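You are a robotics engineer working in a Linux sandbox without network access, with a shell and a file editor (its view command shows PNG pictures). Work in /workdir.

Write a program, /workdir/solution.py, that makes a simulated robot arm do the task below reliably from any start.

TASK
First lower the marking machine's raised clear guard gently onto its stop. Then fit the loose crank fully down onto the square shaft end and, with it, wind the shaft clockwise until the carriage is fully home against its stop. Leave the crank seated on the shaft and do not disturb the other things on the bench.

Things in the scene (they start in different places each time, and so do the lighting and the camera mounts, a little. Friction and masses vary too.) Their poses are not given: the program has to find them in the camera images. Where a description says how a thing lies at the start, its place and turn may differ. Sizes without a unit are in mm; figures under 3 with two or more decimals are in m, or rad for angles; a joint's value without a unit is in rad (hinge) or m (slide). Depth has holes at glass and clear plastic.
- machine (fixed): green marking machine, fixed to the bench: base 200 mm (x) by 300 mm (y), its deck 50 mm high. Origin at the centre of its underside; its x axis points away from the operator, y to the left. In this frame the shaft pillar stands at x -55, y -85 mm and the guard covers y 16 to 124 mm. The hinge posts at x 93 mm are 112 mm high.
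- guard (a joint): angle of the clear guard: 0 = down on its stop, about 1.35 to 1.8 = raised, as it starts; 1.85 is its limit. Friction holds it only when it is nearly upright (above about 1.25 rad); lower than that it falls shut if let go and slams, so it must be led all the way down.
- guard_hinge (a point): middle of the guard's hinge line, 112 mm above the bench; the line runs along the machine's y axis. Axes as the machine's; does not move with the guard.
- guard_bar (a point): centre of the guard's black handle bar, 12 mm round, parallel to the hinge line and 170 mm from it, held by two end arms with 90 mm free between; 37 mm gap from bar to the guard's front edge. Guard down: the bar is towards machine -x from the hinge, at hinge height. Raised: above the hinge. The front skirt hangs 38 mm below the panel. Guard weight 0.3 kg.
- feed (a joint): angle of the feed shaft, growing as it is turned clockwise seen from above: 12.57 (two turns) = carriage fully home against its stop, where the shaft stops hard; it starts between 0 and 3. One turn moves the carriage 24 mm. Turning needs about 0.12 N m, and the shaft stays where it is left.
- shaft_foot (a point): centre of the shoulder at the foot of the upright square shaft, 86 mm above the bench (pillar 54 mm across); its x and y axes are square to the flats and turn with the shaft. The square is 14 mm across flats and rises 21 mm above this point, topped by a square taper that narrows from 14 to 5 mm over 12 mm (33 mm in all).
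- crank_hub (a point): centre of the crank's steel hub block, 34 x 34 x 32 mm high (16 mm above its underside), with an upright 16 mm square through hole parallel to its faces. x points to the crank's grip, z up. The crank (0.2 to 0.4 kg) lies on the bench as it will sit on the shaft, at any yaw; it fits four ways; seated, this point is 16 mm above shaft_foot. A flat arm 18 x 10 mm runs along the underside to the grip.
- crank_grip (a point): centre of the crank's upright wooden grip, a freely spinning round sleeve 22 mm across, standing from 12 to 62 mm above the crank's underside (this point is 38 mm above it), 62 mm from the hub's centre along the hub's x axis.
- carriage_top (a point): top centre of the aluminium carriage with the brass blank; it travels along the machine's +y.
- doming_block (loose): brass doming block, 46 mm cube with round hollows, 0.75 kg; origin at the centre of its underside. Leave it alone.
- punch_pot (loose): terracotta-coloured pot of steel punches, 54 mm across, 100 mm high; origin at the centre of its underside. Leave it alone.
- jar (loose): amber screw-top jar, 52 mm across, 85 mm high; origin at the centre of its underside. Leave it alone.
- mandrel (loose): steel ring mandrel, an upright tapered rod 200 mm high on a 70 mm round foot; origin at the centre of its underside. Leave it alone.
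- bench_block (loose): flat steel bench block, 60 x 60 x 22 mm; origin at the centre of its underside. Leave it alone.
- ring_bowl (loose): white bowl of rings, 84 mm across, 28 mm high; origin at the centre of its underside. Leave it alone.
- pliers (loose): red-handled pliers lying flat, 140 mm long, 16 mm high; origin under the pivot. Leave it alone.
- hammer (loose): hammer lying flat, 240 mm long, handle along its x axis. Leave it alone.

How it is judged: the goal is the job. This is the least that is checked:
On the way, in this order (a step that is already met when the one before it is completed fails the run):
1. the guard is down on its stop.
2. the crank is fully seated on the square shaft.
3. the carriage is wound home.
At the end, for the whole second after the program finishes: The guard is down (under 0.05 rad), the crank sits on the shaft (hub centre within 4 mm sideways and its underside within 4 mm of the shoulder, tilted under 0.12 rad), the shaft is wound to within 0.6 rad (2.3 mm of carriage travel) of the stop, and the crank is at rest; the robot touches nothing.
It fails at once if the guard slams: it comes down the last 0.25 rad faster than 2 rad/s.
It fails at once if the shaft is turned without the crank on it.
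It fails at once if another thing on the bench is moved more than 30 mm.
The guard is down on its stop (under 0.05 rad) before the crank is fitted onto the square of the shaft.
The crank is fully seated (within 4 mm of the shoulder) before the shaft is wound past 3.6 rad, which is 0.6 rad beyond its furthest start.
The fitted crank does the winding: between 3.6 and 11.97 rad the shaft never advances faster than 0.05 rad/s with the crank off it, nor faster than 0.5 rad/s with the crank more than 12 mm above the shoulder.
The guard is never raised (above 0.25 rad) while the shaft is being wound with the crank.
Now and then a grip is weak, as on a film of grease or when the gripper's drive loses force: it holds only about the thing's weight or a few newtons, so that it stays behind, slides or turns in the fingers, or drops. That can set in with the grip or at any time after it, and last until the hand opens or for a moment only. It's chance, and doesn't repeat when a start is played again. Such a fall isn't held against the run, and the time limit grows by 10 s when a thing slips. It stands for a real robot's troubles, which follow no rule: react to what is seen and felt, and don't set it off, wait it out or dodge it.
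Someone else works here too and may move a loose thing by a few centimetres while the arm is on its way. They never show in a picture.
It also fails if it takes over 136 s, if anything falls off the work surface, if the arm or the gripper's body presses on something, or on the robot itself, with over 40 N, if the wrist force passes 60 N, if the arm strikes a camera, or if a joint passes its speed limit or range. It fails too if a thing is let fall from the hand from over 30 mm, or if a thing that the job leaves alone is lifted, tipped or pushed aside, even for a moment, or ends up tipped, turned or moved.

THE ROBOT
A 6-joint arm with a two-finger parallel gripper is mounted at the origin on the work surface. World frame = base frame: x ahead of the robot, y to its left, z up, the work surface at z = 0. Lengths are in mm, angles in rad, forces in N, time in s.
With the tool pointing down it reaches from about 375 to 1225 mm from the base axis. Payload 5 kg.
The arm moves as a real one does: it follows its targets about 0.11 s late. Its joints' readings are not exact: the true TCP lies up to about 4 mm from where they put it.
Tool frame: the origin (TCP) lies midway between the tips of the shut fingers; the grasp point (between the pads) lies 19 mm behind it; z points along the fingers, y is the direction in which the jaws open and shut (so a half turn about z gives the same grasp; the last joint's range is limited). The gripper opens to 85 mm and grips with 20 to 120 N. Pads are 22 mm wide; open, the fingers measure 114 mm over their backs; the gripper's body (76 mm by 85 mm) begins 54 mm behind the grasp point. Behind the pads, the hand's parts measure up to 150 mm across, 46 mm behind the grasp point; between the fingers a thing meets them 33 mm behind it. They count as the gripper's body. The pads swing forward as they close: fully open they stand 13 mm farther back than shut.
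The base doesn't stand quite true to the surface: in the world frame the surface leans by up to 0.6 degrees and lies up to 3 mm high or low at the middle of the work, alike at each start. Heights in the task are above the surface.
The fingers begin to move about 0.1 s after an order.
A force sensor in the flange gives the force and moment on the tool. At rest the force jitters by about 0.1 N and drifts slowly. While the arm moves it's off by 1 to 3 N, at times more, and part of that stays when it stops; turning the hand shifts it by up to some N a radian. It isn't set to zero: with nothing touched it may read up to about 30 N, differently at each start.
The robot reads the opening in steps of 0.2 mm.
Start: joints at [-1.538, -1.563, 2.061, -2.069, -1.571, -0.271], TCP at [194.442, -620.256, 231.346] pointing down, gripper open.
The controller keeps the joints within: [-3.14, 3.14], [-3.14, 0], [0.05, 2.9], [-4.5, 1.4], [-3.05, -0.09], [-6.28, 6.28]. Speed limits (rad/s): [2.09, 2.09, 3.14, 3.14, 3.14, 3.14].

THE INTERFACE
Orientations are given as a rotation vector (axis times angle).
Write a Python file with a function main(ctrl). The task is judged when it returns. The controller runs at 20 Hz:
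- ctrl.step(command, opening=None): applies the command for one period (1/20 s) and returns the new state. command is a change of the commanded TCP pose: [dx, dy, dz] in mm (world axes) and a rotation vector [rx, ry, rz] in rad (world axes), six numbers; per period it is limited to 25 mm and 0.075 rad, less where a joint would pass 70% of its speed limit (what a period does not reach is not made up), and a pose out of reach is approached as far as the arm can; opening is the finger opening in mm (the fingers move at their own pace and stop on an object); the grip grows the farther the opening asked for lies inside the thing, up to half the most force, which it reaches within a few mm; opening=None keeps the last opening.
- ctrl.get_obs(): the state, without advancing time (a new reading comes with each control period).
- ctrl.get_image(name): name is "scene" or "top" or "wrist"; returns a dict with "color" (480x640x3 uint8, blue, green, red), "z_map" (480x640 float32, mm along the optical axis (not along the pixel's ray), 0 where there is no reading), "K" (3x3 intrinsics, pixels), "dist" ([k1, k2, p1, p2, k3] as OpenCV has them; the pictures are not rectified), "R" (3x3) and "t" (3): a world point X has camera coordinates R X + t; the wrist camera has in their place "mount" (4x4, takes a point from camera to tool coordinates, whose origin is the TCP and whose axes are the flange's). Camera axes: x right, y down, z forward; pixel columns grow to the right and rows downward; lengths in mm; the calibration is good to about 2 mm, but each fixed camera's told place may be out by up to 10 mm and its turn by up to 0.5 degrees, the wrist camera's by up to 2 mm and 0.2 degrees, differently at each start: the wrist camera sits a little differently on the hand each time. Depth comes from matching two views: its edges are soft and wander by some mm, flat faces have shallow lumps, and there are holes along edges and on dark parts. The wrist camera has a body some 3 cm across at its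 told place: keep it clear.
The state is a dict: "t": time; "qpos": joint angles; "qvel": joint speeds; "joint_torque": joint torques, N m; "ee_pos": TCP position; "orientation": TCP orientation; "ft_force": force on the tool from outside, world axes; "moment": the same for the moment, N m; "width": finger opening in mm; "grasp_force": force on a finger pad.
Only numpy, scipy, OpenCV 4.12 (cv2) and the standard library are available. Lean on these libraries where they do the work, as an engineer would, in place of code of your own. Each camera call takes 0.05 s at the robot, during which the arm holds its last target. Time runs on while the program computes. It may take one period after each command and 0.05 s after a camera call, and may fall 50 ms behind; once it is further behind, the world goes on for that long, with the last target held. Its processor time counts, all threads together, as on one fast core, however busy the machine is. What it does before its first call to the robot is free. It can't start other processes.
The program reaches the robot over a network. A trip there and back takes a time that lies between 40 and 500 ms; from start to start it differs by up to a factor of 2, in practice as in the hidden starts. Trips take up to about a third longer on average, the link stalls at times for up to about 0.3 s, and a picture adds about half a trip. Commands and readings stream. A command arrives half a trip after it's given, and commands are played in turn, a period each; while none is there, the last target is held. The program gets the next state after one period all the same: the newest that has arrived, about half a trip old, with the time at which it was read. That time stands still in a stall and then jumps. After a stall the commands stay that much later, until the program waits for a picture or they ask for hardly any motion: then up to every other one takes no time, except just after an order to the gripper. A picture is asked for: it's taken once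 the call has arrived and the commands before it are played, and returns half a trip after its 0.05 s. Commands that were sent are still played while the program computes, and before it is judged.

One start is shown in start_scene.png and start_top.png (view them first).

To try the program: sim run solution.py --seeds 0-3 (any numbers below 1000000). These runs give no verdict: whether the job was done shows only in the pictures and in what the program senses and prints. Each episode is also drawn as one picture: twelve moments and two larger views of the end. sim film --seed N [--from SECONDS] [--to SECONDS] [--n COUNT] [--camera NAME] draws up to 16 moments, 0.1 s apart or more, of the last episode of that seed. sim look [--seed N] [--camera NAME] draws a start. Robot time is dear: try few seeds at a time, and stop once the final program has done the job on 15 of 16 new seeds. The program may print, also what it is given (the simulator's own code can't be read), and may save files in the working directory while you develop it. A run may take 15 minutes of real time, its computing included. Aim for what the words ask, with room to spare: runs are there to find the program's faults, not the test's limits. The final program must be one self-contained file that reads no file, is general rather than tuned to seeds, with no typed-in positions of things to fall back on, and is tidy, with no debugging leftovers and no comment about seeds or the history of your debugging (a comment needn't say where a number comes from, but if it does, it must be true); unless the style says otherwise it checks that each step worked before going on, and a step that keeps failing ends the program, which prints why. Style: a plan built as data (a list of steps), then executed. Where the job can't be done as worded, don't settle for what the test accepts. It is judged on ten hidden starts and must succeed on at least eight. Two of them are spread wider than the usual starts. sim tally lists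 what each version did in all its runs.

View /workdir/start_scene.png

View /workdir/start_top.png

```bash
cd /workdir; ls -la; sim --help; sim run --help; sim look --help; sim film --help; nproc; python3 -V
```

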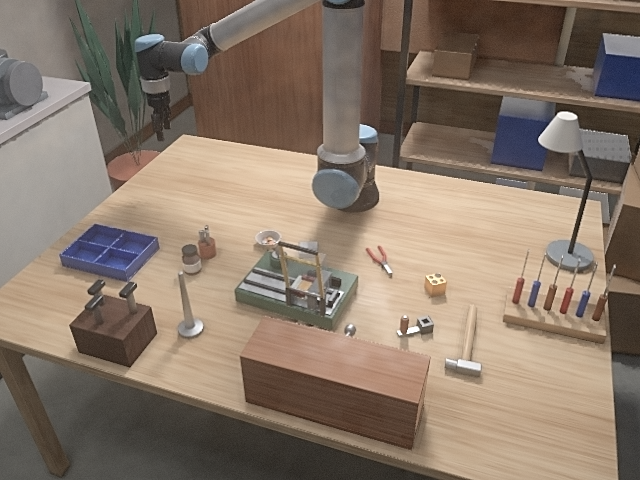

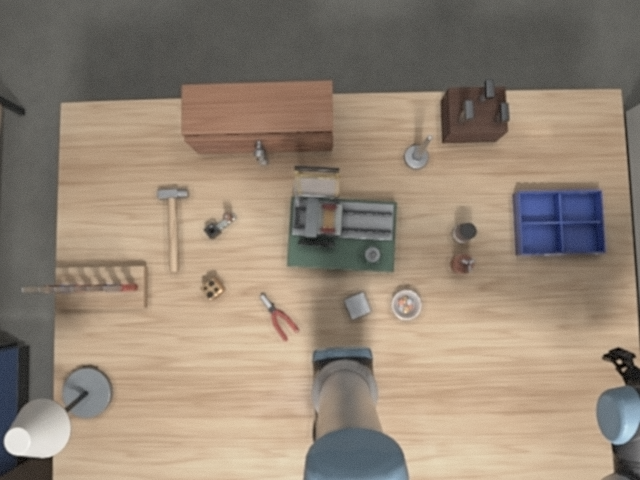

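```text
total 848
drwxr-xr-x  3 agent agent   4096 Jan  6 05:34 .
drwxr-xr-x 23 root  root    4096 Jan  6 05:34 ..
drwxr-xr-x  2 agent agent   4096 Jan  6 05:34 pics
-rw-r--r--  1 agent agent 443708 Jan  1  1970 start_scene.png
-rw-r--r--  1 agent agent 408950 Jan  1  1970 start_top.png
usage: sim [-h] {run,look,film,tally} ...

positional arguments:
  {run,look,film,tally}

options:
  -h, --help            show this help message and exit
usage: sim run [-h] [--seeds SEEDS] [--film] program

positional arguments:
  program

options:
  -h, --help     show this help message and exit
  --seeds SEEDS
  --film
usage: sim look [-h] [--seed SEED] [--camera CAMERA]

options:
  -h, --help       show this help message and exit
  --seed SEED
  --camera CAMERA
usage: sim film [-h] [--seed SEED] [--from START] [--to STOP] [--n N]
                [--camera CAMERA]

options:
  -h, --help       show this help message and exit
  --seed SEED
  --from START
  --to STOP
  --n N
  --camera CAMERA
4
Python 3.13.15
```

```bash
cd /workdir; mkdir -p d; cat > cap.py <<'E'
import numpy as np, pickle, time, os
def main(ctrl):
    o=ctrl.get_obs(); print(o)
    D={'obs':o}
    for n in ('scene','top','wrist'):
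        D[n]=ctrl.get_image(n); print(n,ctrl.get_obs()['t'],{k:v for k,v in D[n].items() if k not in('color','z_map')})
    pickle.dump(D,open('/workdir/d/start_%d.pkl'%(time.time()*1000%1e9),'wb'))
    print(os.getcwd(), dir(ctrl))
E
time sim run cap.py --seeds 0-5 > cap.log; head -70 cap.log; ls d pics; python3 -c "import matplotlib; print('mpl')"
```

```text
seed 0: ran (3.19 s)
  peaks (forces smoothed over 0.04 s; joint_speed as a share of its limit): {'wrist_N': 0.04, 'joint_speed': 0.0}
  printed:
    {'t': 0.0, 'qpos': array([-1.53800207, -1.56330092,  2.06120366, -2.06879936, -1.57079946,
           -0.27100531]), 'qvel': array([ 2.19966078e-03, -1.01935905e-03, -3.71812181e-03, -1.61820202e-03,
           -3.12365387e-03,  2.83802601e-05]), 'joint_torque': array([ 2.37150763e-01, -4.23003488e+01, -4.13211224e+01, -4.12664121e+00,
            7.20526444e-03,  9.21638957e-03]), 'ee_pos': array([ 194.44077938, -620.25449362,  231.344376  ]), 'orientation': array([ 2.53193767e+00, -1.85967429e+00,  9.35124312e-05]), 'ft_force': array([  6.55478923,  12.33183172, -20.63881891]), 'moment': array([ 0.41295115, -0.02329299,  0.11784027]), 'grasp_force': 0.0, 'width': 85.47}
    scene 0.4167 {'K': array([[589.75072901,   0.        , 316.89400913],
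           [  0.        , 589.75072901, 238.31619336],
           [  0.        ,   0.        ,   1.        ]]), 'dist': array([-0.03420299,  0.        ,  0.        ,  0.        ,  0.        ]), 'R': array([[-0.33328463,  0.94278188,  0.00914762],
           [ 0.56168872,  0.20633759, -0.8012057 ],
           [-0.75724972, -0.26189143, -0.5983191 ]]), 't': array([ 124.12975707, -169.52702802, 2127.47225008])}
    top 1.0917 {'K': array([[460.52336723,   0.        , 323.82187651],
           [  0.        , 460.52336723, 241.2012    ],
           [  0.        ,   0.        ,   1.        ]]), 'dist': array([-0.03551567,  0.        ,  0.        ,  0.        ,  0.        ]), 'R': array([[-0.01017438, -0.99993909,  0.00427708],
           [-0.99465308,  0.0096808 , -0.102818  ],
           [ 0.10277033, -0.00530032, -0.99469099]]), 't': array([  39.02372925,  565.08767775, 1261.12829036])}
    wrist 1.6583 {'K': array([[522.09719208,   0.        , 315.31514201],
           [  0.        , 522.09719208, 237.07101817],
           [  0.        ,   0.        ,   1.        ]]), 'dist': array([-0.12391851,  0.        ,  0.        ,  0.        ,  0.        ]), 'mount': array([[-3.73101685e-04, -9.65195754e-01, -2.61528235e-01,
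             6.76678429e+01],
           [ 9.99999924e-01, -3.90213393e-04,  1.35000857e-05,
            -1.97866884e+00],
           [-1.15082045e-04, -2.61528210e-01,  9.65195826e-01,
            -1.43190983e+02],
           [ 0.00000000e+00,  0.00000000e+00,  0.00000000e+00,
             1.00000000e+00]])}
    /workdir ['Unreachable', '__class__', '__delattr__', '__dict__', '__dir__', '__doc__', '__eq__', '__format__', '__ge__', '__getattribute__', '__getstate__', '__gt__', '__hash__', '__init__', '__init_subclass__', '__le__', '__lt__', '__module__', '__ne__', '__new__', '__reduce__', '__reduce_ex__', '__repr__', '__setattr__', '__sizeof__', '__str__', '__subclasshook__', '__weakref__', 'get_image', 'get_obs', 'step']
seed 1: ran (2.63 s)
  peaks (forces smoothed over 0.04 s; joint_speed as a share of its limit): {'wrist_N': 0.04, 'joint_speed': 0.0}
  printed:
    {'t': 0.0, 'qpos': array([-1.53799965, -1.56329871,  2.06120029, -2.06880177, -1.57079877,
           -0.27099891]), 'qvel': array([-0.00039387,  0.0008089 , -0.00316497, -0.00021338,  0.00409334,
            0.00330082]), 'joint_torque': array([ 2.42072204e-01, -4.23301087e+01, -4.13098899e+01, -4.12327087e+00,
            3.22838347e-02,  2.12725751e-02]), 'ee_pos': array([ 194.44256607, -620.25672245,  231.3453736 ]), 'orientation': array([ 2.53193205e+00, -1.85967792e+00,  9.78159849e-05]), 'ft_force': array([  1.76279407, -11.94628676,  -5.32712473]), 'moment': array([ 0.03274758, -0.00377209,  0.02814061]), 'grasp_force': 0.0, 'width': 85.47}
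    scene 0.325 {'K': array([[589.75072901,   0.        , 316.89400913],
           [  0.        , 589.75072901, 238.31619336],
           [  0.        ,   0.        ,   1.        ]]), 'dist': array([-0.03420299,  0.        ,  0.        ,  0.        ,  0.        ]), 'R': array([[-0.31578218,  0.94881043,  0.0063552 ],
           [ 0.55842332,  0.19126064, -0.80720677],
           [-0.76710169, -0.25135262, -0.59023457]]), 't': array([ 117.0742672 , -180.97532417, 2104.53640374])}
    top 0.7083 {'K': array([[460.52336723,   0.        , 323.82187651],
           [  0.        , 460.52336723, 241.2012    ],
           [  0.        ,   0.        ,   1.        ]]), 'dist': array([-0.03551567,  0.        ,  0.        ,  0.        ,  0.        ]), 'R': array([[-2.02747764e-02, -9.99792616e-01, -1.91266659e-03],
           [-9.93558000e-01,  2.03616140e-02, -1.11480515e-01],
           [ 1.11496341e-01, -3.59897324e-04, -9.93764779e-01]]), 't': array([  62.88563297,  554.2493788 , 1277.00010707])}
    wrist 1.125 {'K': array([[522.09719208,   0.        , 315.31514201],
           [  0.        , 522.09719208, 237.07101817],
           [  0.        ,   0.        ,   1.        ]]), 'dist': array([-0.12391851,  0.        ,  0.        ,  0.        ,  0.        ]), 'mount': array([[-3.73101685e-04, -9.65195754e-01, -2.61528235e-01,
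             6.76677383e+01],
           [ 9.99999924e-01, -3.90213393e-04,  1.35000857e-05,
            -1.97743688e+00],
           [-1.15082045e-04, -2.61528210e-01,  9.65195826e-01,
            -1.43192398e+02],
           [ 0.00000000e+00,  0.00000000e+00,  0.00000000e+00,
             1.00000000e+00]])}
    /workdir ['Unreachable', '__class__', '__delattr__', '__dict__', '__dir__', '__doc__', '__eq__', '__format__', '__ge__', '__getattribute__', '__getstate__', '__gt__', '__hash__', '__init__', '__init_subclass__', '__le__', '__lt__', '__module__', '__ne__', '__new__', '__reduce__', '__reduce_ex__', '__repr__', '__setattr__', '__sizeof__', '__str__', '__subclasshook__', '__weakref__', 'get_image', 'get_obs', 'step']
seed 2: ran (3.29 s)
  peaks (forces smoothed over 0.04 s; joint_speed as a share of its limit): {'wrist_N': 0.04, 'joint_speed': 0.0}
  printed:
    {'t': 0.0, 'qpos': array([-1.5379964 , -1.56329863,  2.06120184, -2.06879959, -1.5708014 ,
           -0.27099697]), 'qvel': array([-0.00086157, -0.0015327 ,  0.00242266,  0.00129588,  0.00227607,
           -0.00272935]), 'joint_torque': array([ 2.37232292e-01, -4.23501137e+01, -4.13220093e+01, -4.12709364e+00,
            9.26455149e-03, -1.62093389e-02]), 'ee_pos': array([ 194.44377324, -620.2546119 ,  231.34409294]), 'orientation': array([ 2.53193438e+00, -1.85967707e+00,  9.08591791e-05]), 'ft_force': array([ -0.49246701,  -4.39607182, -17.76223846]), 'moment': array([ 0.09177672, -0.26972654,  0.06504436]), 'grasp_force': 0.0, 'width': 85.47}
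    scene 0.4333 {'K': array([[589.75072901,   0.        , 316.89400913],
           [  0.        , 589.75072901, 238.31619336],
           [  0.        ,   0.        ,   1.        ]]), 'dist': array([-0.03420299,  0.        ,  0.        ,  0.        ,  0.        ]), 'R': array([[-0.33031577,  0.94369968, -0.01795579],
           [ 0.56528094,  0.18255466, -0.80444468],
           [-0.75587628, -0.27587083, -0.59375613]]), 't': array([ 144.57113193, -188.04541314, 2131.21482976])}
    top 1.125 {'K': array([[460.52336723,   0.        , 323.82187651],
           [  0.        , 460.52336723, 241.2012    ],
d:
start_213773513.pkl
start_213773752.pkl
start_213773780.pkl
start_213773843.pkl
start_213777632.pkl
start_213778006.pkl

pics:

real	0m9.463s
user	0m0.023s
sys	0m0.004s
Traceback (most recent call last):
  File "<string>", line 1, in <module>
    import matplotlib; print('mpl')
    ^^^^^^^^^^^^^^^^^
ModuleNotFoundError: No module named 'matplotlib'
```

```bash
cd /workdir; cat > v.py <<'E'
import pickle,glob,cv2,numpy as np
fs=sorted(glob.glob('d/start_*.pkl'))
Ds=[pickle.load(open(f,'rb')) for f in fs]
ims=[D['top']['color'] for D in Ds]
cv2.imwrite('a.png',np.vstack([np.hstack(ims[:3]),np.hstack(ims[3:6])]))
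def cloud(im):
    u,v=np.meshgrid(np.arange(640),np.arange(480))
    n=cv2.undistortPoints(np.stack([u,v],-1).reshape(-1,1,2).astype(np.float32),im['K'],im['dist']).reshape(480,640,2)
    z=im['z_map'];P=np.dstack([n*z[...,None],z])
    return (P-im['t'])@im['R']
o=[]
for D in Ds:
    W=cloud(D['top']); c=cv2.applyColorMap(np.clip((W[...,2]+20)*1.8,0,255).astype(np.uint8),cv2.COLORMAP_TURBO); c[D['top']['z_map']==0]=0;o.append(c)
cv2.imwrite('b.png',np.vstack([np.hstack(o[:3]),np.hstack(o[3:6])]))
cv2.imwrite('c.png',Ds[0]['wrist']['color'])
E
python3 v.py
```

View /workdir/a.png

View /workdir/b.png

View /workdir/c.png

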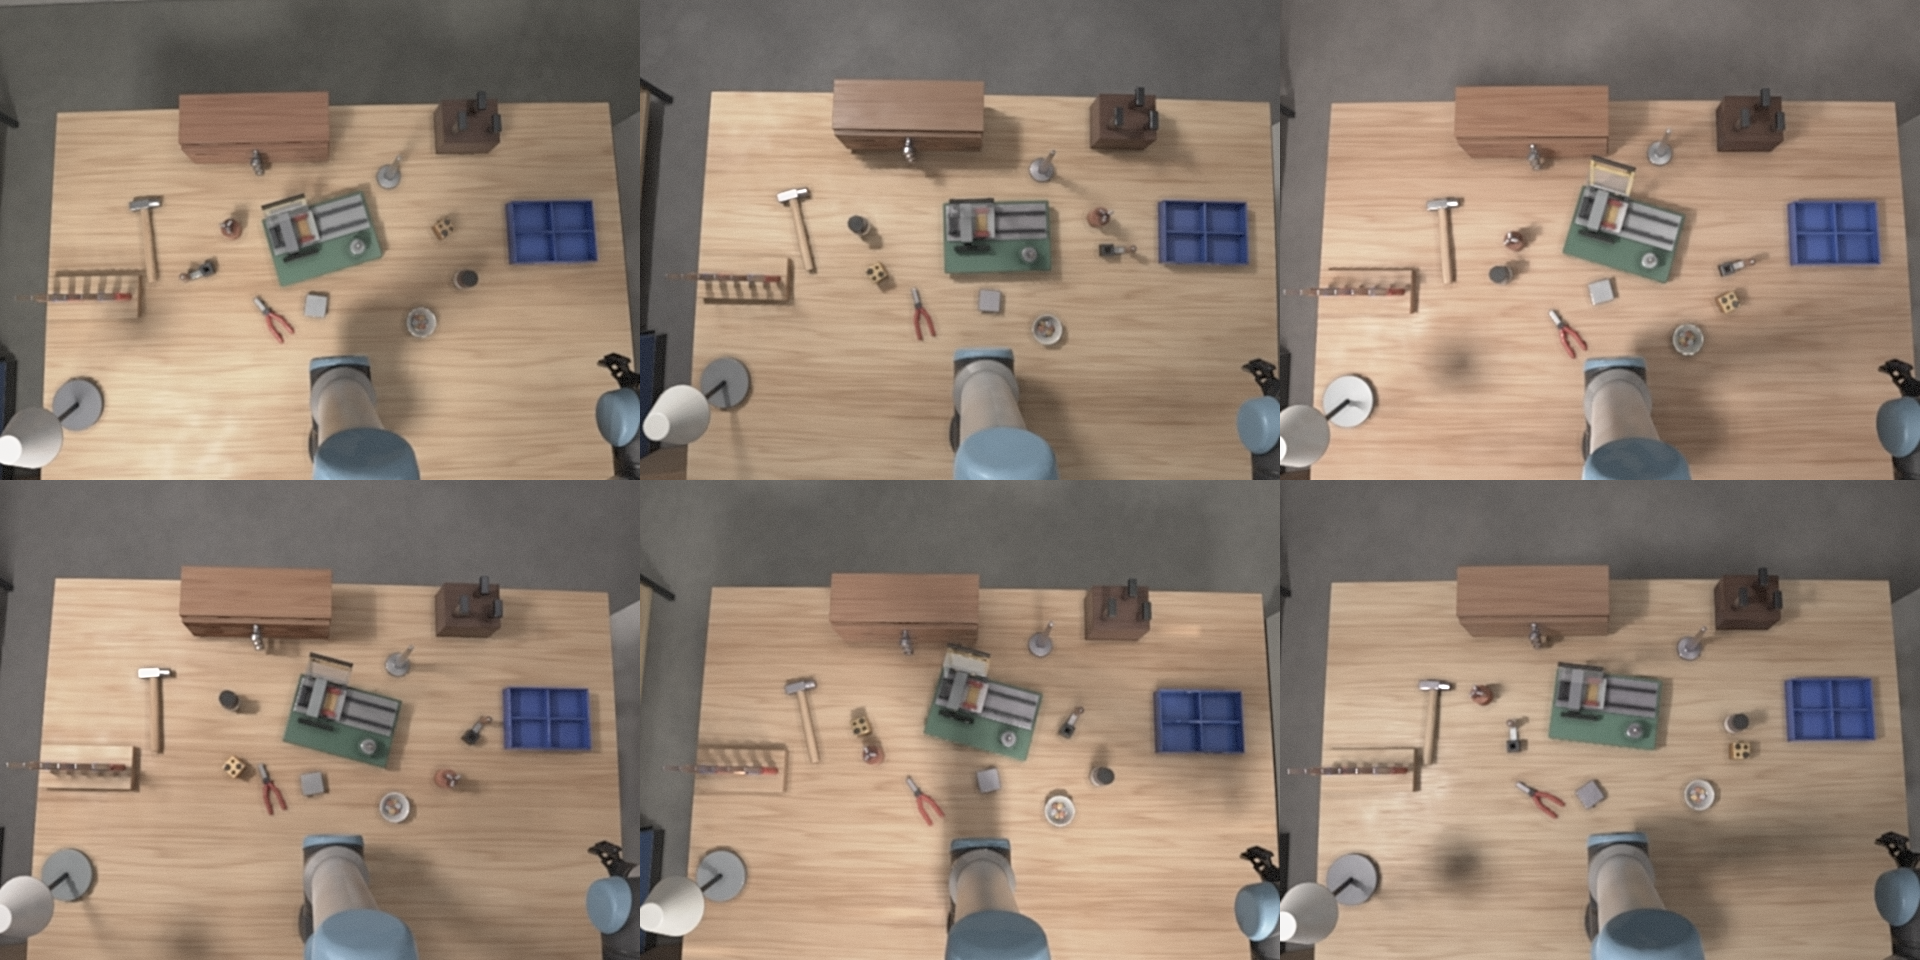

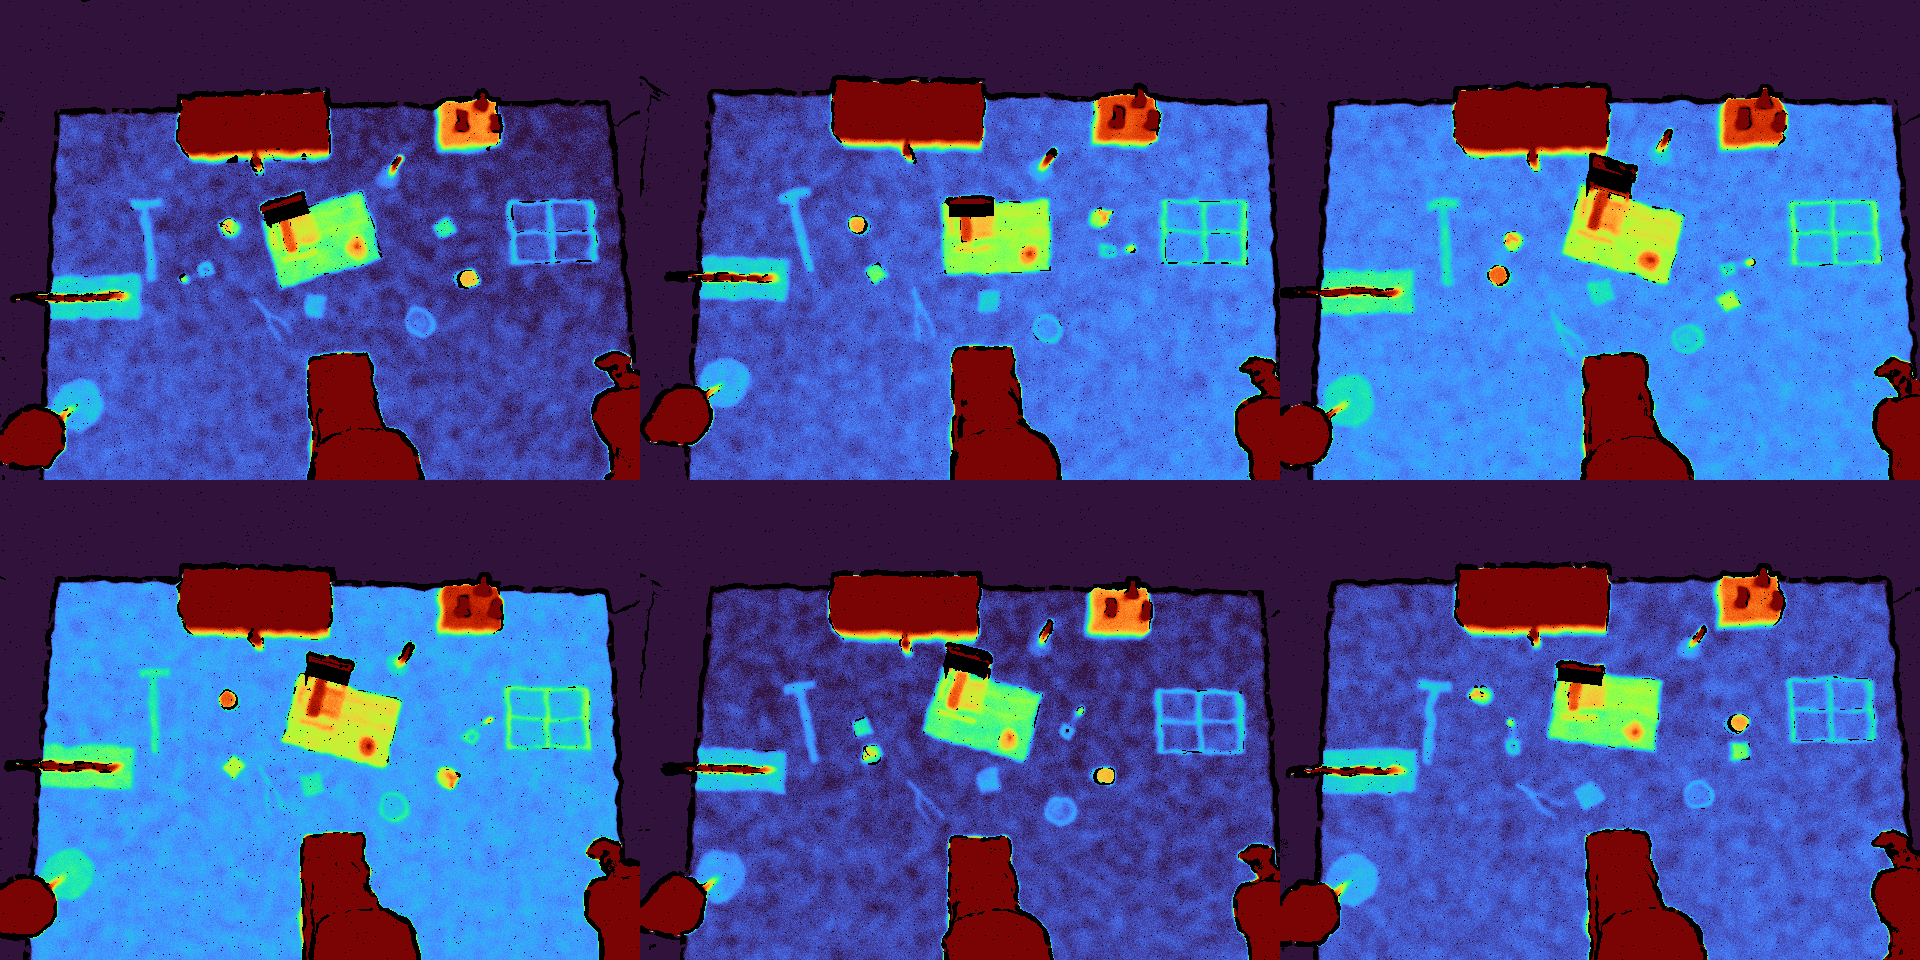

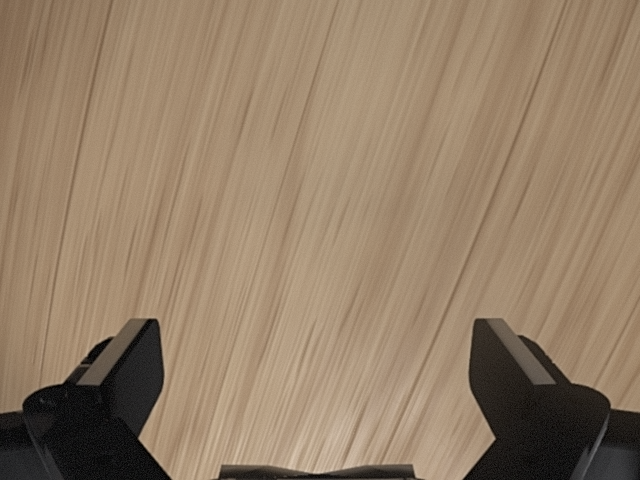

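```bash
cd /workdir; cat > per.py <<'E'
import numpy as np, cv2
from scipy import ndimage, optimize
from scipy.spatial.transform import Rotation as Rot

def rot2(a):
    return np.array([[np.cos(a), -np.sin(a)], [np.sin(a), np.cos(a)]])

class View:
    _rays = {}
    def __init__(self, image, state=None):
        self.color, self.depth = image['color'], image['z_map']
        self.K, self.dist = image['K'], image['dist']
        if 'mount' in image:
            tool = Rot.from_rotvec(state['orientation']).as_matrix()
            self.R = tool @ image['mount'][:3, :3]
            self.eye = tool @ image['mount'][:3, 3] + state['ee_pos']
        else:
            self.R = image['R'].T
            self.eye = -self.R @ image['t']
        key = self.K.tobytes()
        if key not in self._rays:
            px = np.mgrid[:480, :640][::-1].reshape(2, -1).T.astype(np.float32)
            n = cv2.undistortPoints(px[:, None], self.K, self.dist).reshape(480, 640, 2)
            self._rays[key] = np.dstack([n, np.ones((480, 640), np.float32)])
        self.valid = self.depth > 0
        self.xyz = (self._rays[key] * self.depth[..., None]) @ self.R.T.astype(np.float32) + self.eye.astype(np.float32)
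    def project(self, pts):
        c = (pts - self.eye) @ self.R
        n = c[..., :2] / c[..., 2:]
        r2 = (n ** 2).sum(-1, keepdims=True)
        n = n * (1 + r2 * (self.dist[0] + r2 * (self.dist[1] + r2 * self.dist[4])))
        return n * np.diag(self.K)[:2] + self.K[:2, 2]
    def ortho(self, c, z, half, res):
        g = np.arange(-half, half + 1e-6, res)
        X, Y = np.meshgrid(c[0] - g, c[1] - g, indexing='ij')
        uv = self.project(np.dstack([X, Y, np.full_like(X, z)])).astype(np.float32)
        return cv2.remap(self.color, uv[..., 0], uv[..., 1], cv2.INTER_LINEAR)

def fit_plane(p, z0, bands):
    c = np.array([0, 0, z0]); A = np.c_[p[:, :2], np.ones(len(p))]
    for b in bands:
        k = np.abs(p[:, 2] - A @ c) < b
        c = np.linalg.lstsq(A[k], p[k, 2], rcond=None)[0]
    return c

def heights(v):
    p = v.xyz[::4, ::4][v.valid[::4, ::4]]
    c = fit_plane(p, 0, (25, 10, 5, 4))
    return v.xyz[..., 2] - v.xyz[..., :2] @ c[:2] - c[2], c

def green(v):
    hsv = cv2.cvtColor(cv2.GaussianBlur(v.color,(3,3),0), cv2.COLOR_BGR2HSV)
    return (hsv[..., 0] > 40) & (hsv[..., 0] < 95) & (hsv[..., 1] > 45)

def find_machine(v):
    h, _ = heights(v)
    m = v.valid & (h > 35) & (h < 125)
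    lab, n = ndimage.label(m)
    k = np.argmax(np.bincount(lab[m & green(v)]))
    p = v.xyz[(lab == k) & (h < 75)][:, :2]
    best = None
    for a in np.radians(np.arange(-90, 90, 1.0)):
        q = p @ rot2(a)
        lo, hi = np.percentile(q, [1, 99], axis=0)
        s = hi - lo
        if s[0] < s[1] and (best is None or s.prod() < best[0]):
            best = (s.prod(), a, rot2(a) @ (lo + hi) / 2, s)
    return best[1:]

def height_grid(v, h, lo, hi, res):
    k = v.valid & (h > -20)
    ij = np.floor((v.xyz[k][:, :2] - lo) / res).astype(int)
    shape = np.ceil((hi - lo) / res).astype(int)
    ok = ((ij >= 0) & (ij < shape)).all(1)
    g = np.full(shape, -99, np.float32)
    np.maximum.at(g, tuple(ij[ok].T), h[k][ok].astype(np.float32))
    return g

def find_cranks(v, lo, hi, res, n=3):
    h, _ = heights(v)
    g = height_grid(v, h, lo, hi, res)
    seen = (g > -99).astype(np.float32)
    g = np.clip(g, -5, 100) * seen
    r = int(66 / res)
    X, Y = np.mgrid[-r:r + 1, -r:r + 1] * res
    best = np.full(g.shape, 1e9, np.float32); yaw = np.zeros(g.shape)
    f = lambda a, k: cv2.filter2D(a, -1, k.astype(np.float32), borderType=cv2.BORDER_CONSTANT)
    for a in np.radians(np.arange(0, 360, 10)):
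        x = X * np.cos(a) + Y * np.sin(a) + 28; y = -X * np.sin(a) + Y * np.cos(a)
        t = np.zeros(X.shape)
        t[(x > 0) & (x < 70) & (abs(y) < 9)] = 10
        t[(np.maximum(abs(x), abs(y)) < 17)] = 32
        t[np.hypot(x - 62, y) < 11] = 60
        t = ndimage.gaussian_filter(t, 2.5 / res)
        w = (x > -28) & (x < 84) & (abs(y) < 28) & (np.maximum(abs(x), abs(y)) > 8)
        cnt = f(seen, w)
        tt = f(seen, w * t * t)
        e = (f(g * g, w) - 2 * f(g, w * t) + tt + 0.1*((w*t*t).sum()-tt)) / np.maximum(tt, 1)
        e[cnt < 0.4 * w.sum()] = 1e9
        yaw[e < best] = a; best = np.minimum(best, e)
    out = []
    for _ in range(n):
        i = np.unravel_index(best.argmin(), best.shape); a = yaw[i]
        out.append((best[i], lo + (np.array(i) + .5) * res - 28 * rot2(a)[:, 0], a))
        cv2.circle(best, (int(i[1]), int(i[0])), int(60 / res), 1e9, -1)
    return out

def fk(q, tool=0):
    d=[180.7,0,0,174.15,119.85,116.55+tool];a=[0,-612.7,-571.55,0,0,0];al=[np.pi/2,0,0,np.pi/2,-np.pi/2,0]
    T=np.diag([-1.,-1,1,1])
    for i in range(6):
        c,s,ca,sa=np.cos(q[i]),np.sin(q[i]),np.cos(al[i]),np.sin(al[i])
        T=T@np.array([[c,-s*ca,s*sa,a[i]*c],[s,c*ca,-c*sa,a[i]*s],[0,sa,ca,d[i]],[0,0,0,1]])
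    return T
E
cat > t.py <<'E'
from per import *
import pickle,glob,time
np.set_printoptions(precision=2,suppress=True)
for f in sorted(glob.glob('d/start_*.pkl')):
    D=pickle.load(open(f,'rb'));v=View(D['top']);t=time.process_time()
    print(find_machine(v),v.eye);print('  ',[(round(float(a),2),b,round(float(c),2)) for a,b,c in find_cranks(v,np.array([250,-700.]),np.array([1050,700.]),4)],time.process_time()-t)
print(fk(D['obs']['qpos']),D['obs']['ee_pos'],Rot.from_rotvec(D['obs']['orientation']).as_matrix(), View(D['scene']).eye)
z=D['wrist']['z_map'];print(z[z>0].min())
E
python3 t.py
```

```text
(np.float64(0.29670597283903605), array([561.44,  57.76]), array([193.06, 292.88])) [ 409.57   52.05 1330.95]
   [(0.19, array([486.  , 393.75]), 2.09), (0.43, array([680., 598.]), 4.71), (0.45, array([508., 558.]), 0.0)] 0.44200603800000016
(np.float64(0.06981317007977318), array([552.71, -33.48]), array([193.4, 295.5])) [ 437.99   50.88 1340.05]
   [(0.3, array([ 528., -350.]), 4.71), (0.47, array([ 672., -626.]), 4.71), (0.48, array([534.31, 531.58]), 3.49)] 0.4365459170000001
(np.float64(-0.2792526803190927), array([581.9 , -19.78]), array([191.66, 292.43])) [ 432.86   40.24 1312.37]
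   [(0.2, array([ 482.42, -311.69]), 5.06), (0.41, array([ 534.  , -422.25]), 2.09), (0.42, array([536., 482.]), 0.0)] 0.43444479700000027
(np.float64(-0.22689280275926285), array([567.69, -17.94]), array([192.19, 291.96])) [ 424.38   66.64 1342.21]
   [(0.32, array([ 534.  , -392.55]), 5.41), (0.45, array([548., 514.]), 3.14), (0.45, array([704., 554.]), 4.71)] 0.43149301500000004
Traceback (most recent call last):
  File "/workdir/t.py", line 6, in <module>
    print(find_machine(v),v.eye);print('  ',[(round(float(a),2),b,round(float(c),2)) for a,b,c in find_cranks(v,np.array([250,-700.]),np.array([1050,700.]),4)],time.process_time()-t)
          ~~~~~~~~~~~~^^^
  File "/workdir/per.py", line 59, in find_machine
    k = np.argmax(np.bincount(lab[m & green(v)]))
ValueError: attempt to get argmax of an empty sequence
```

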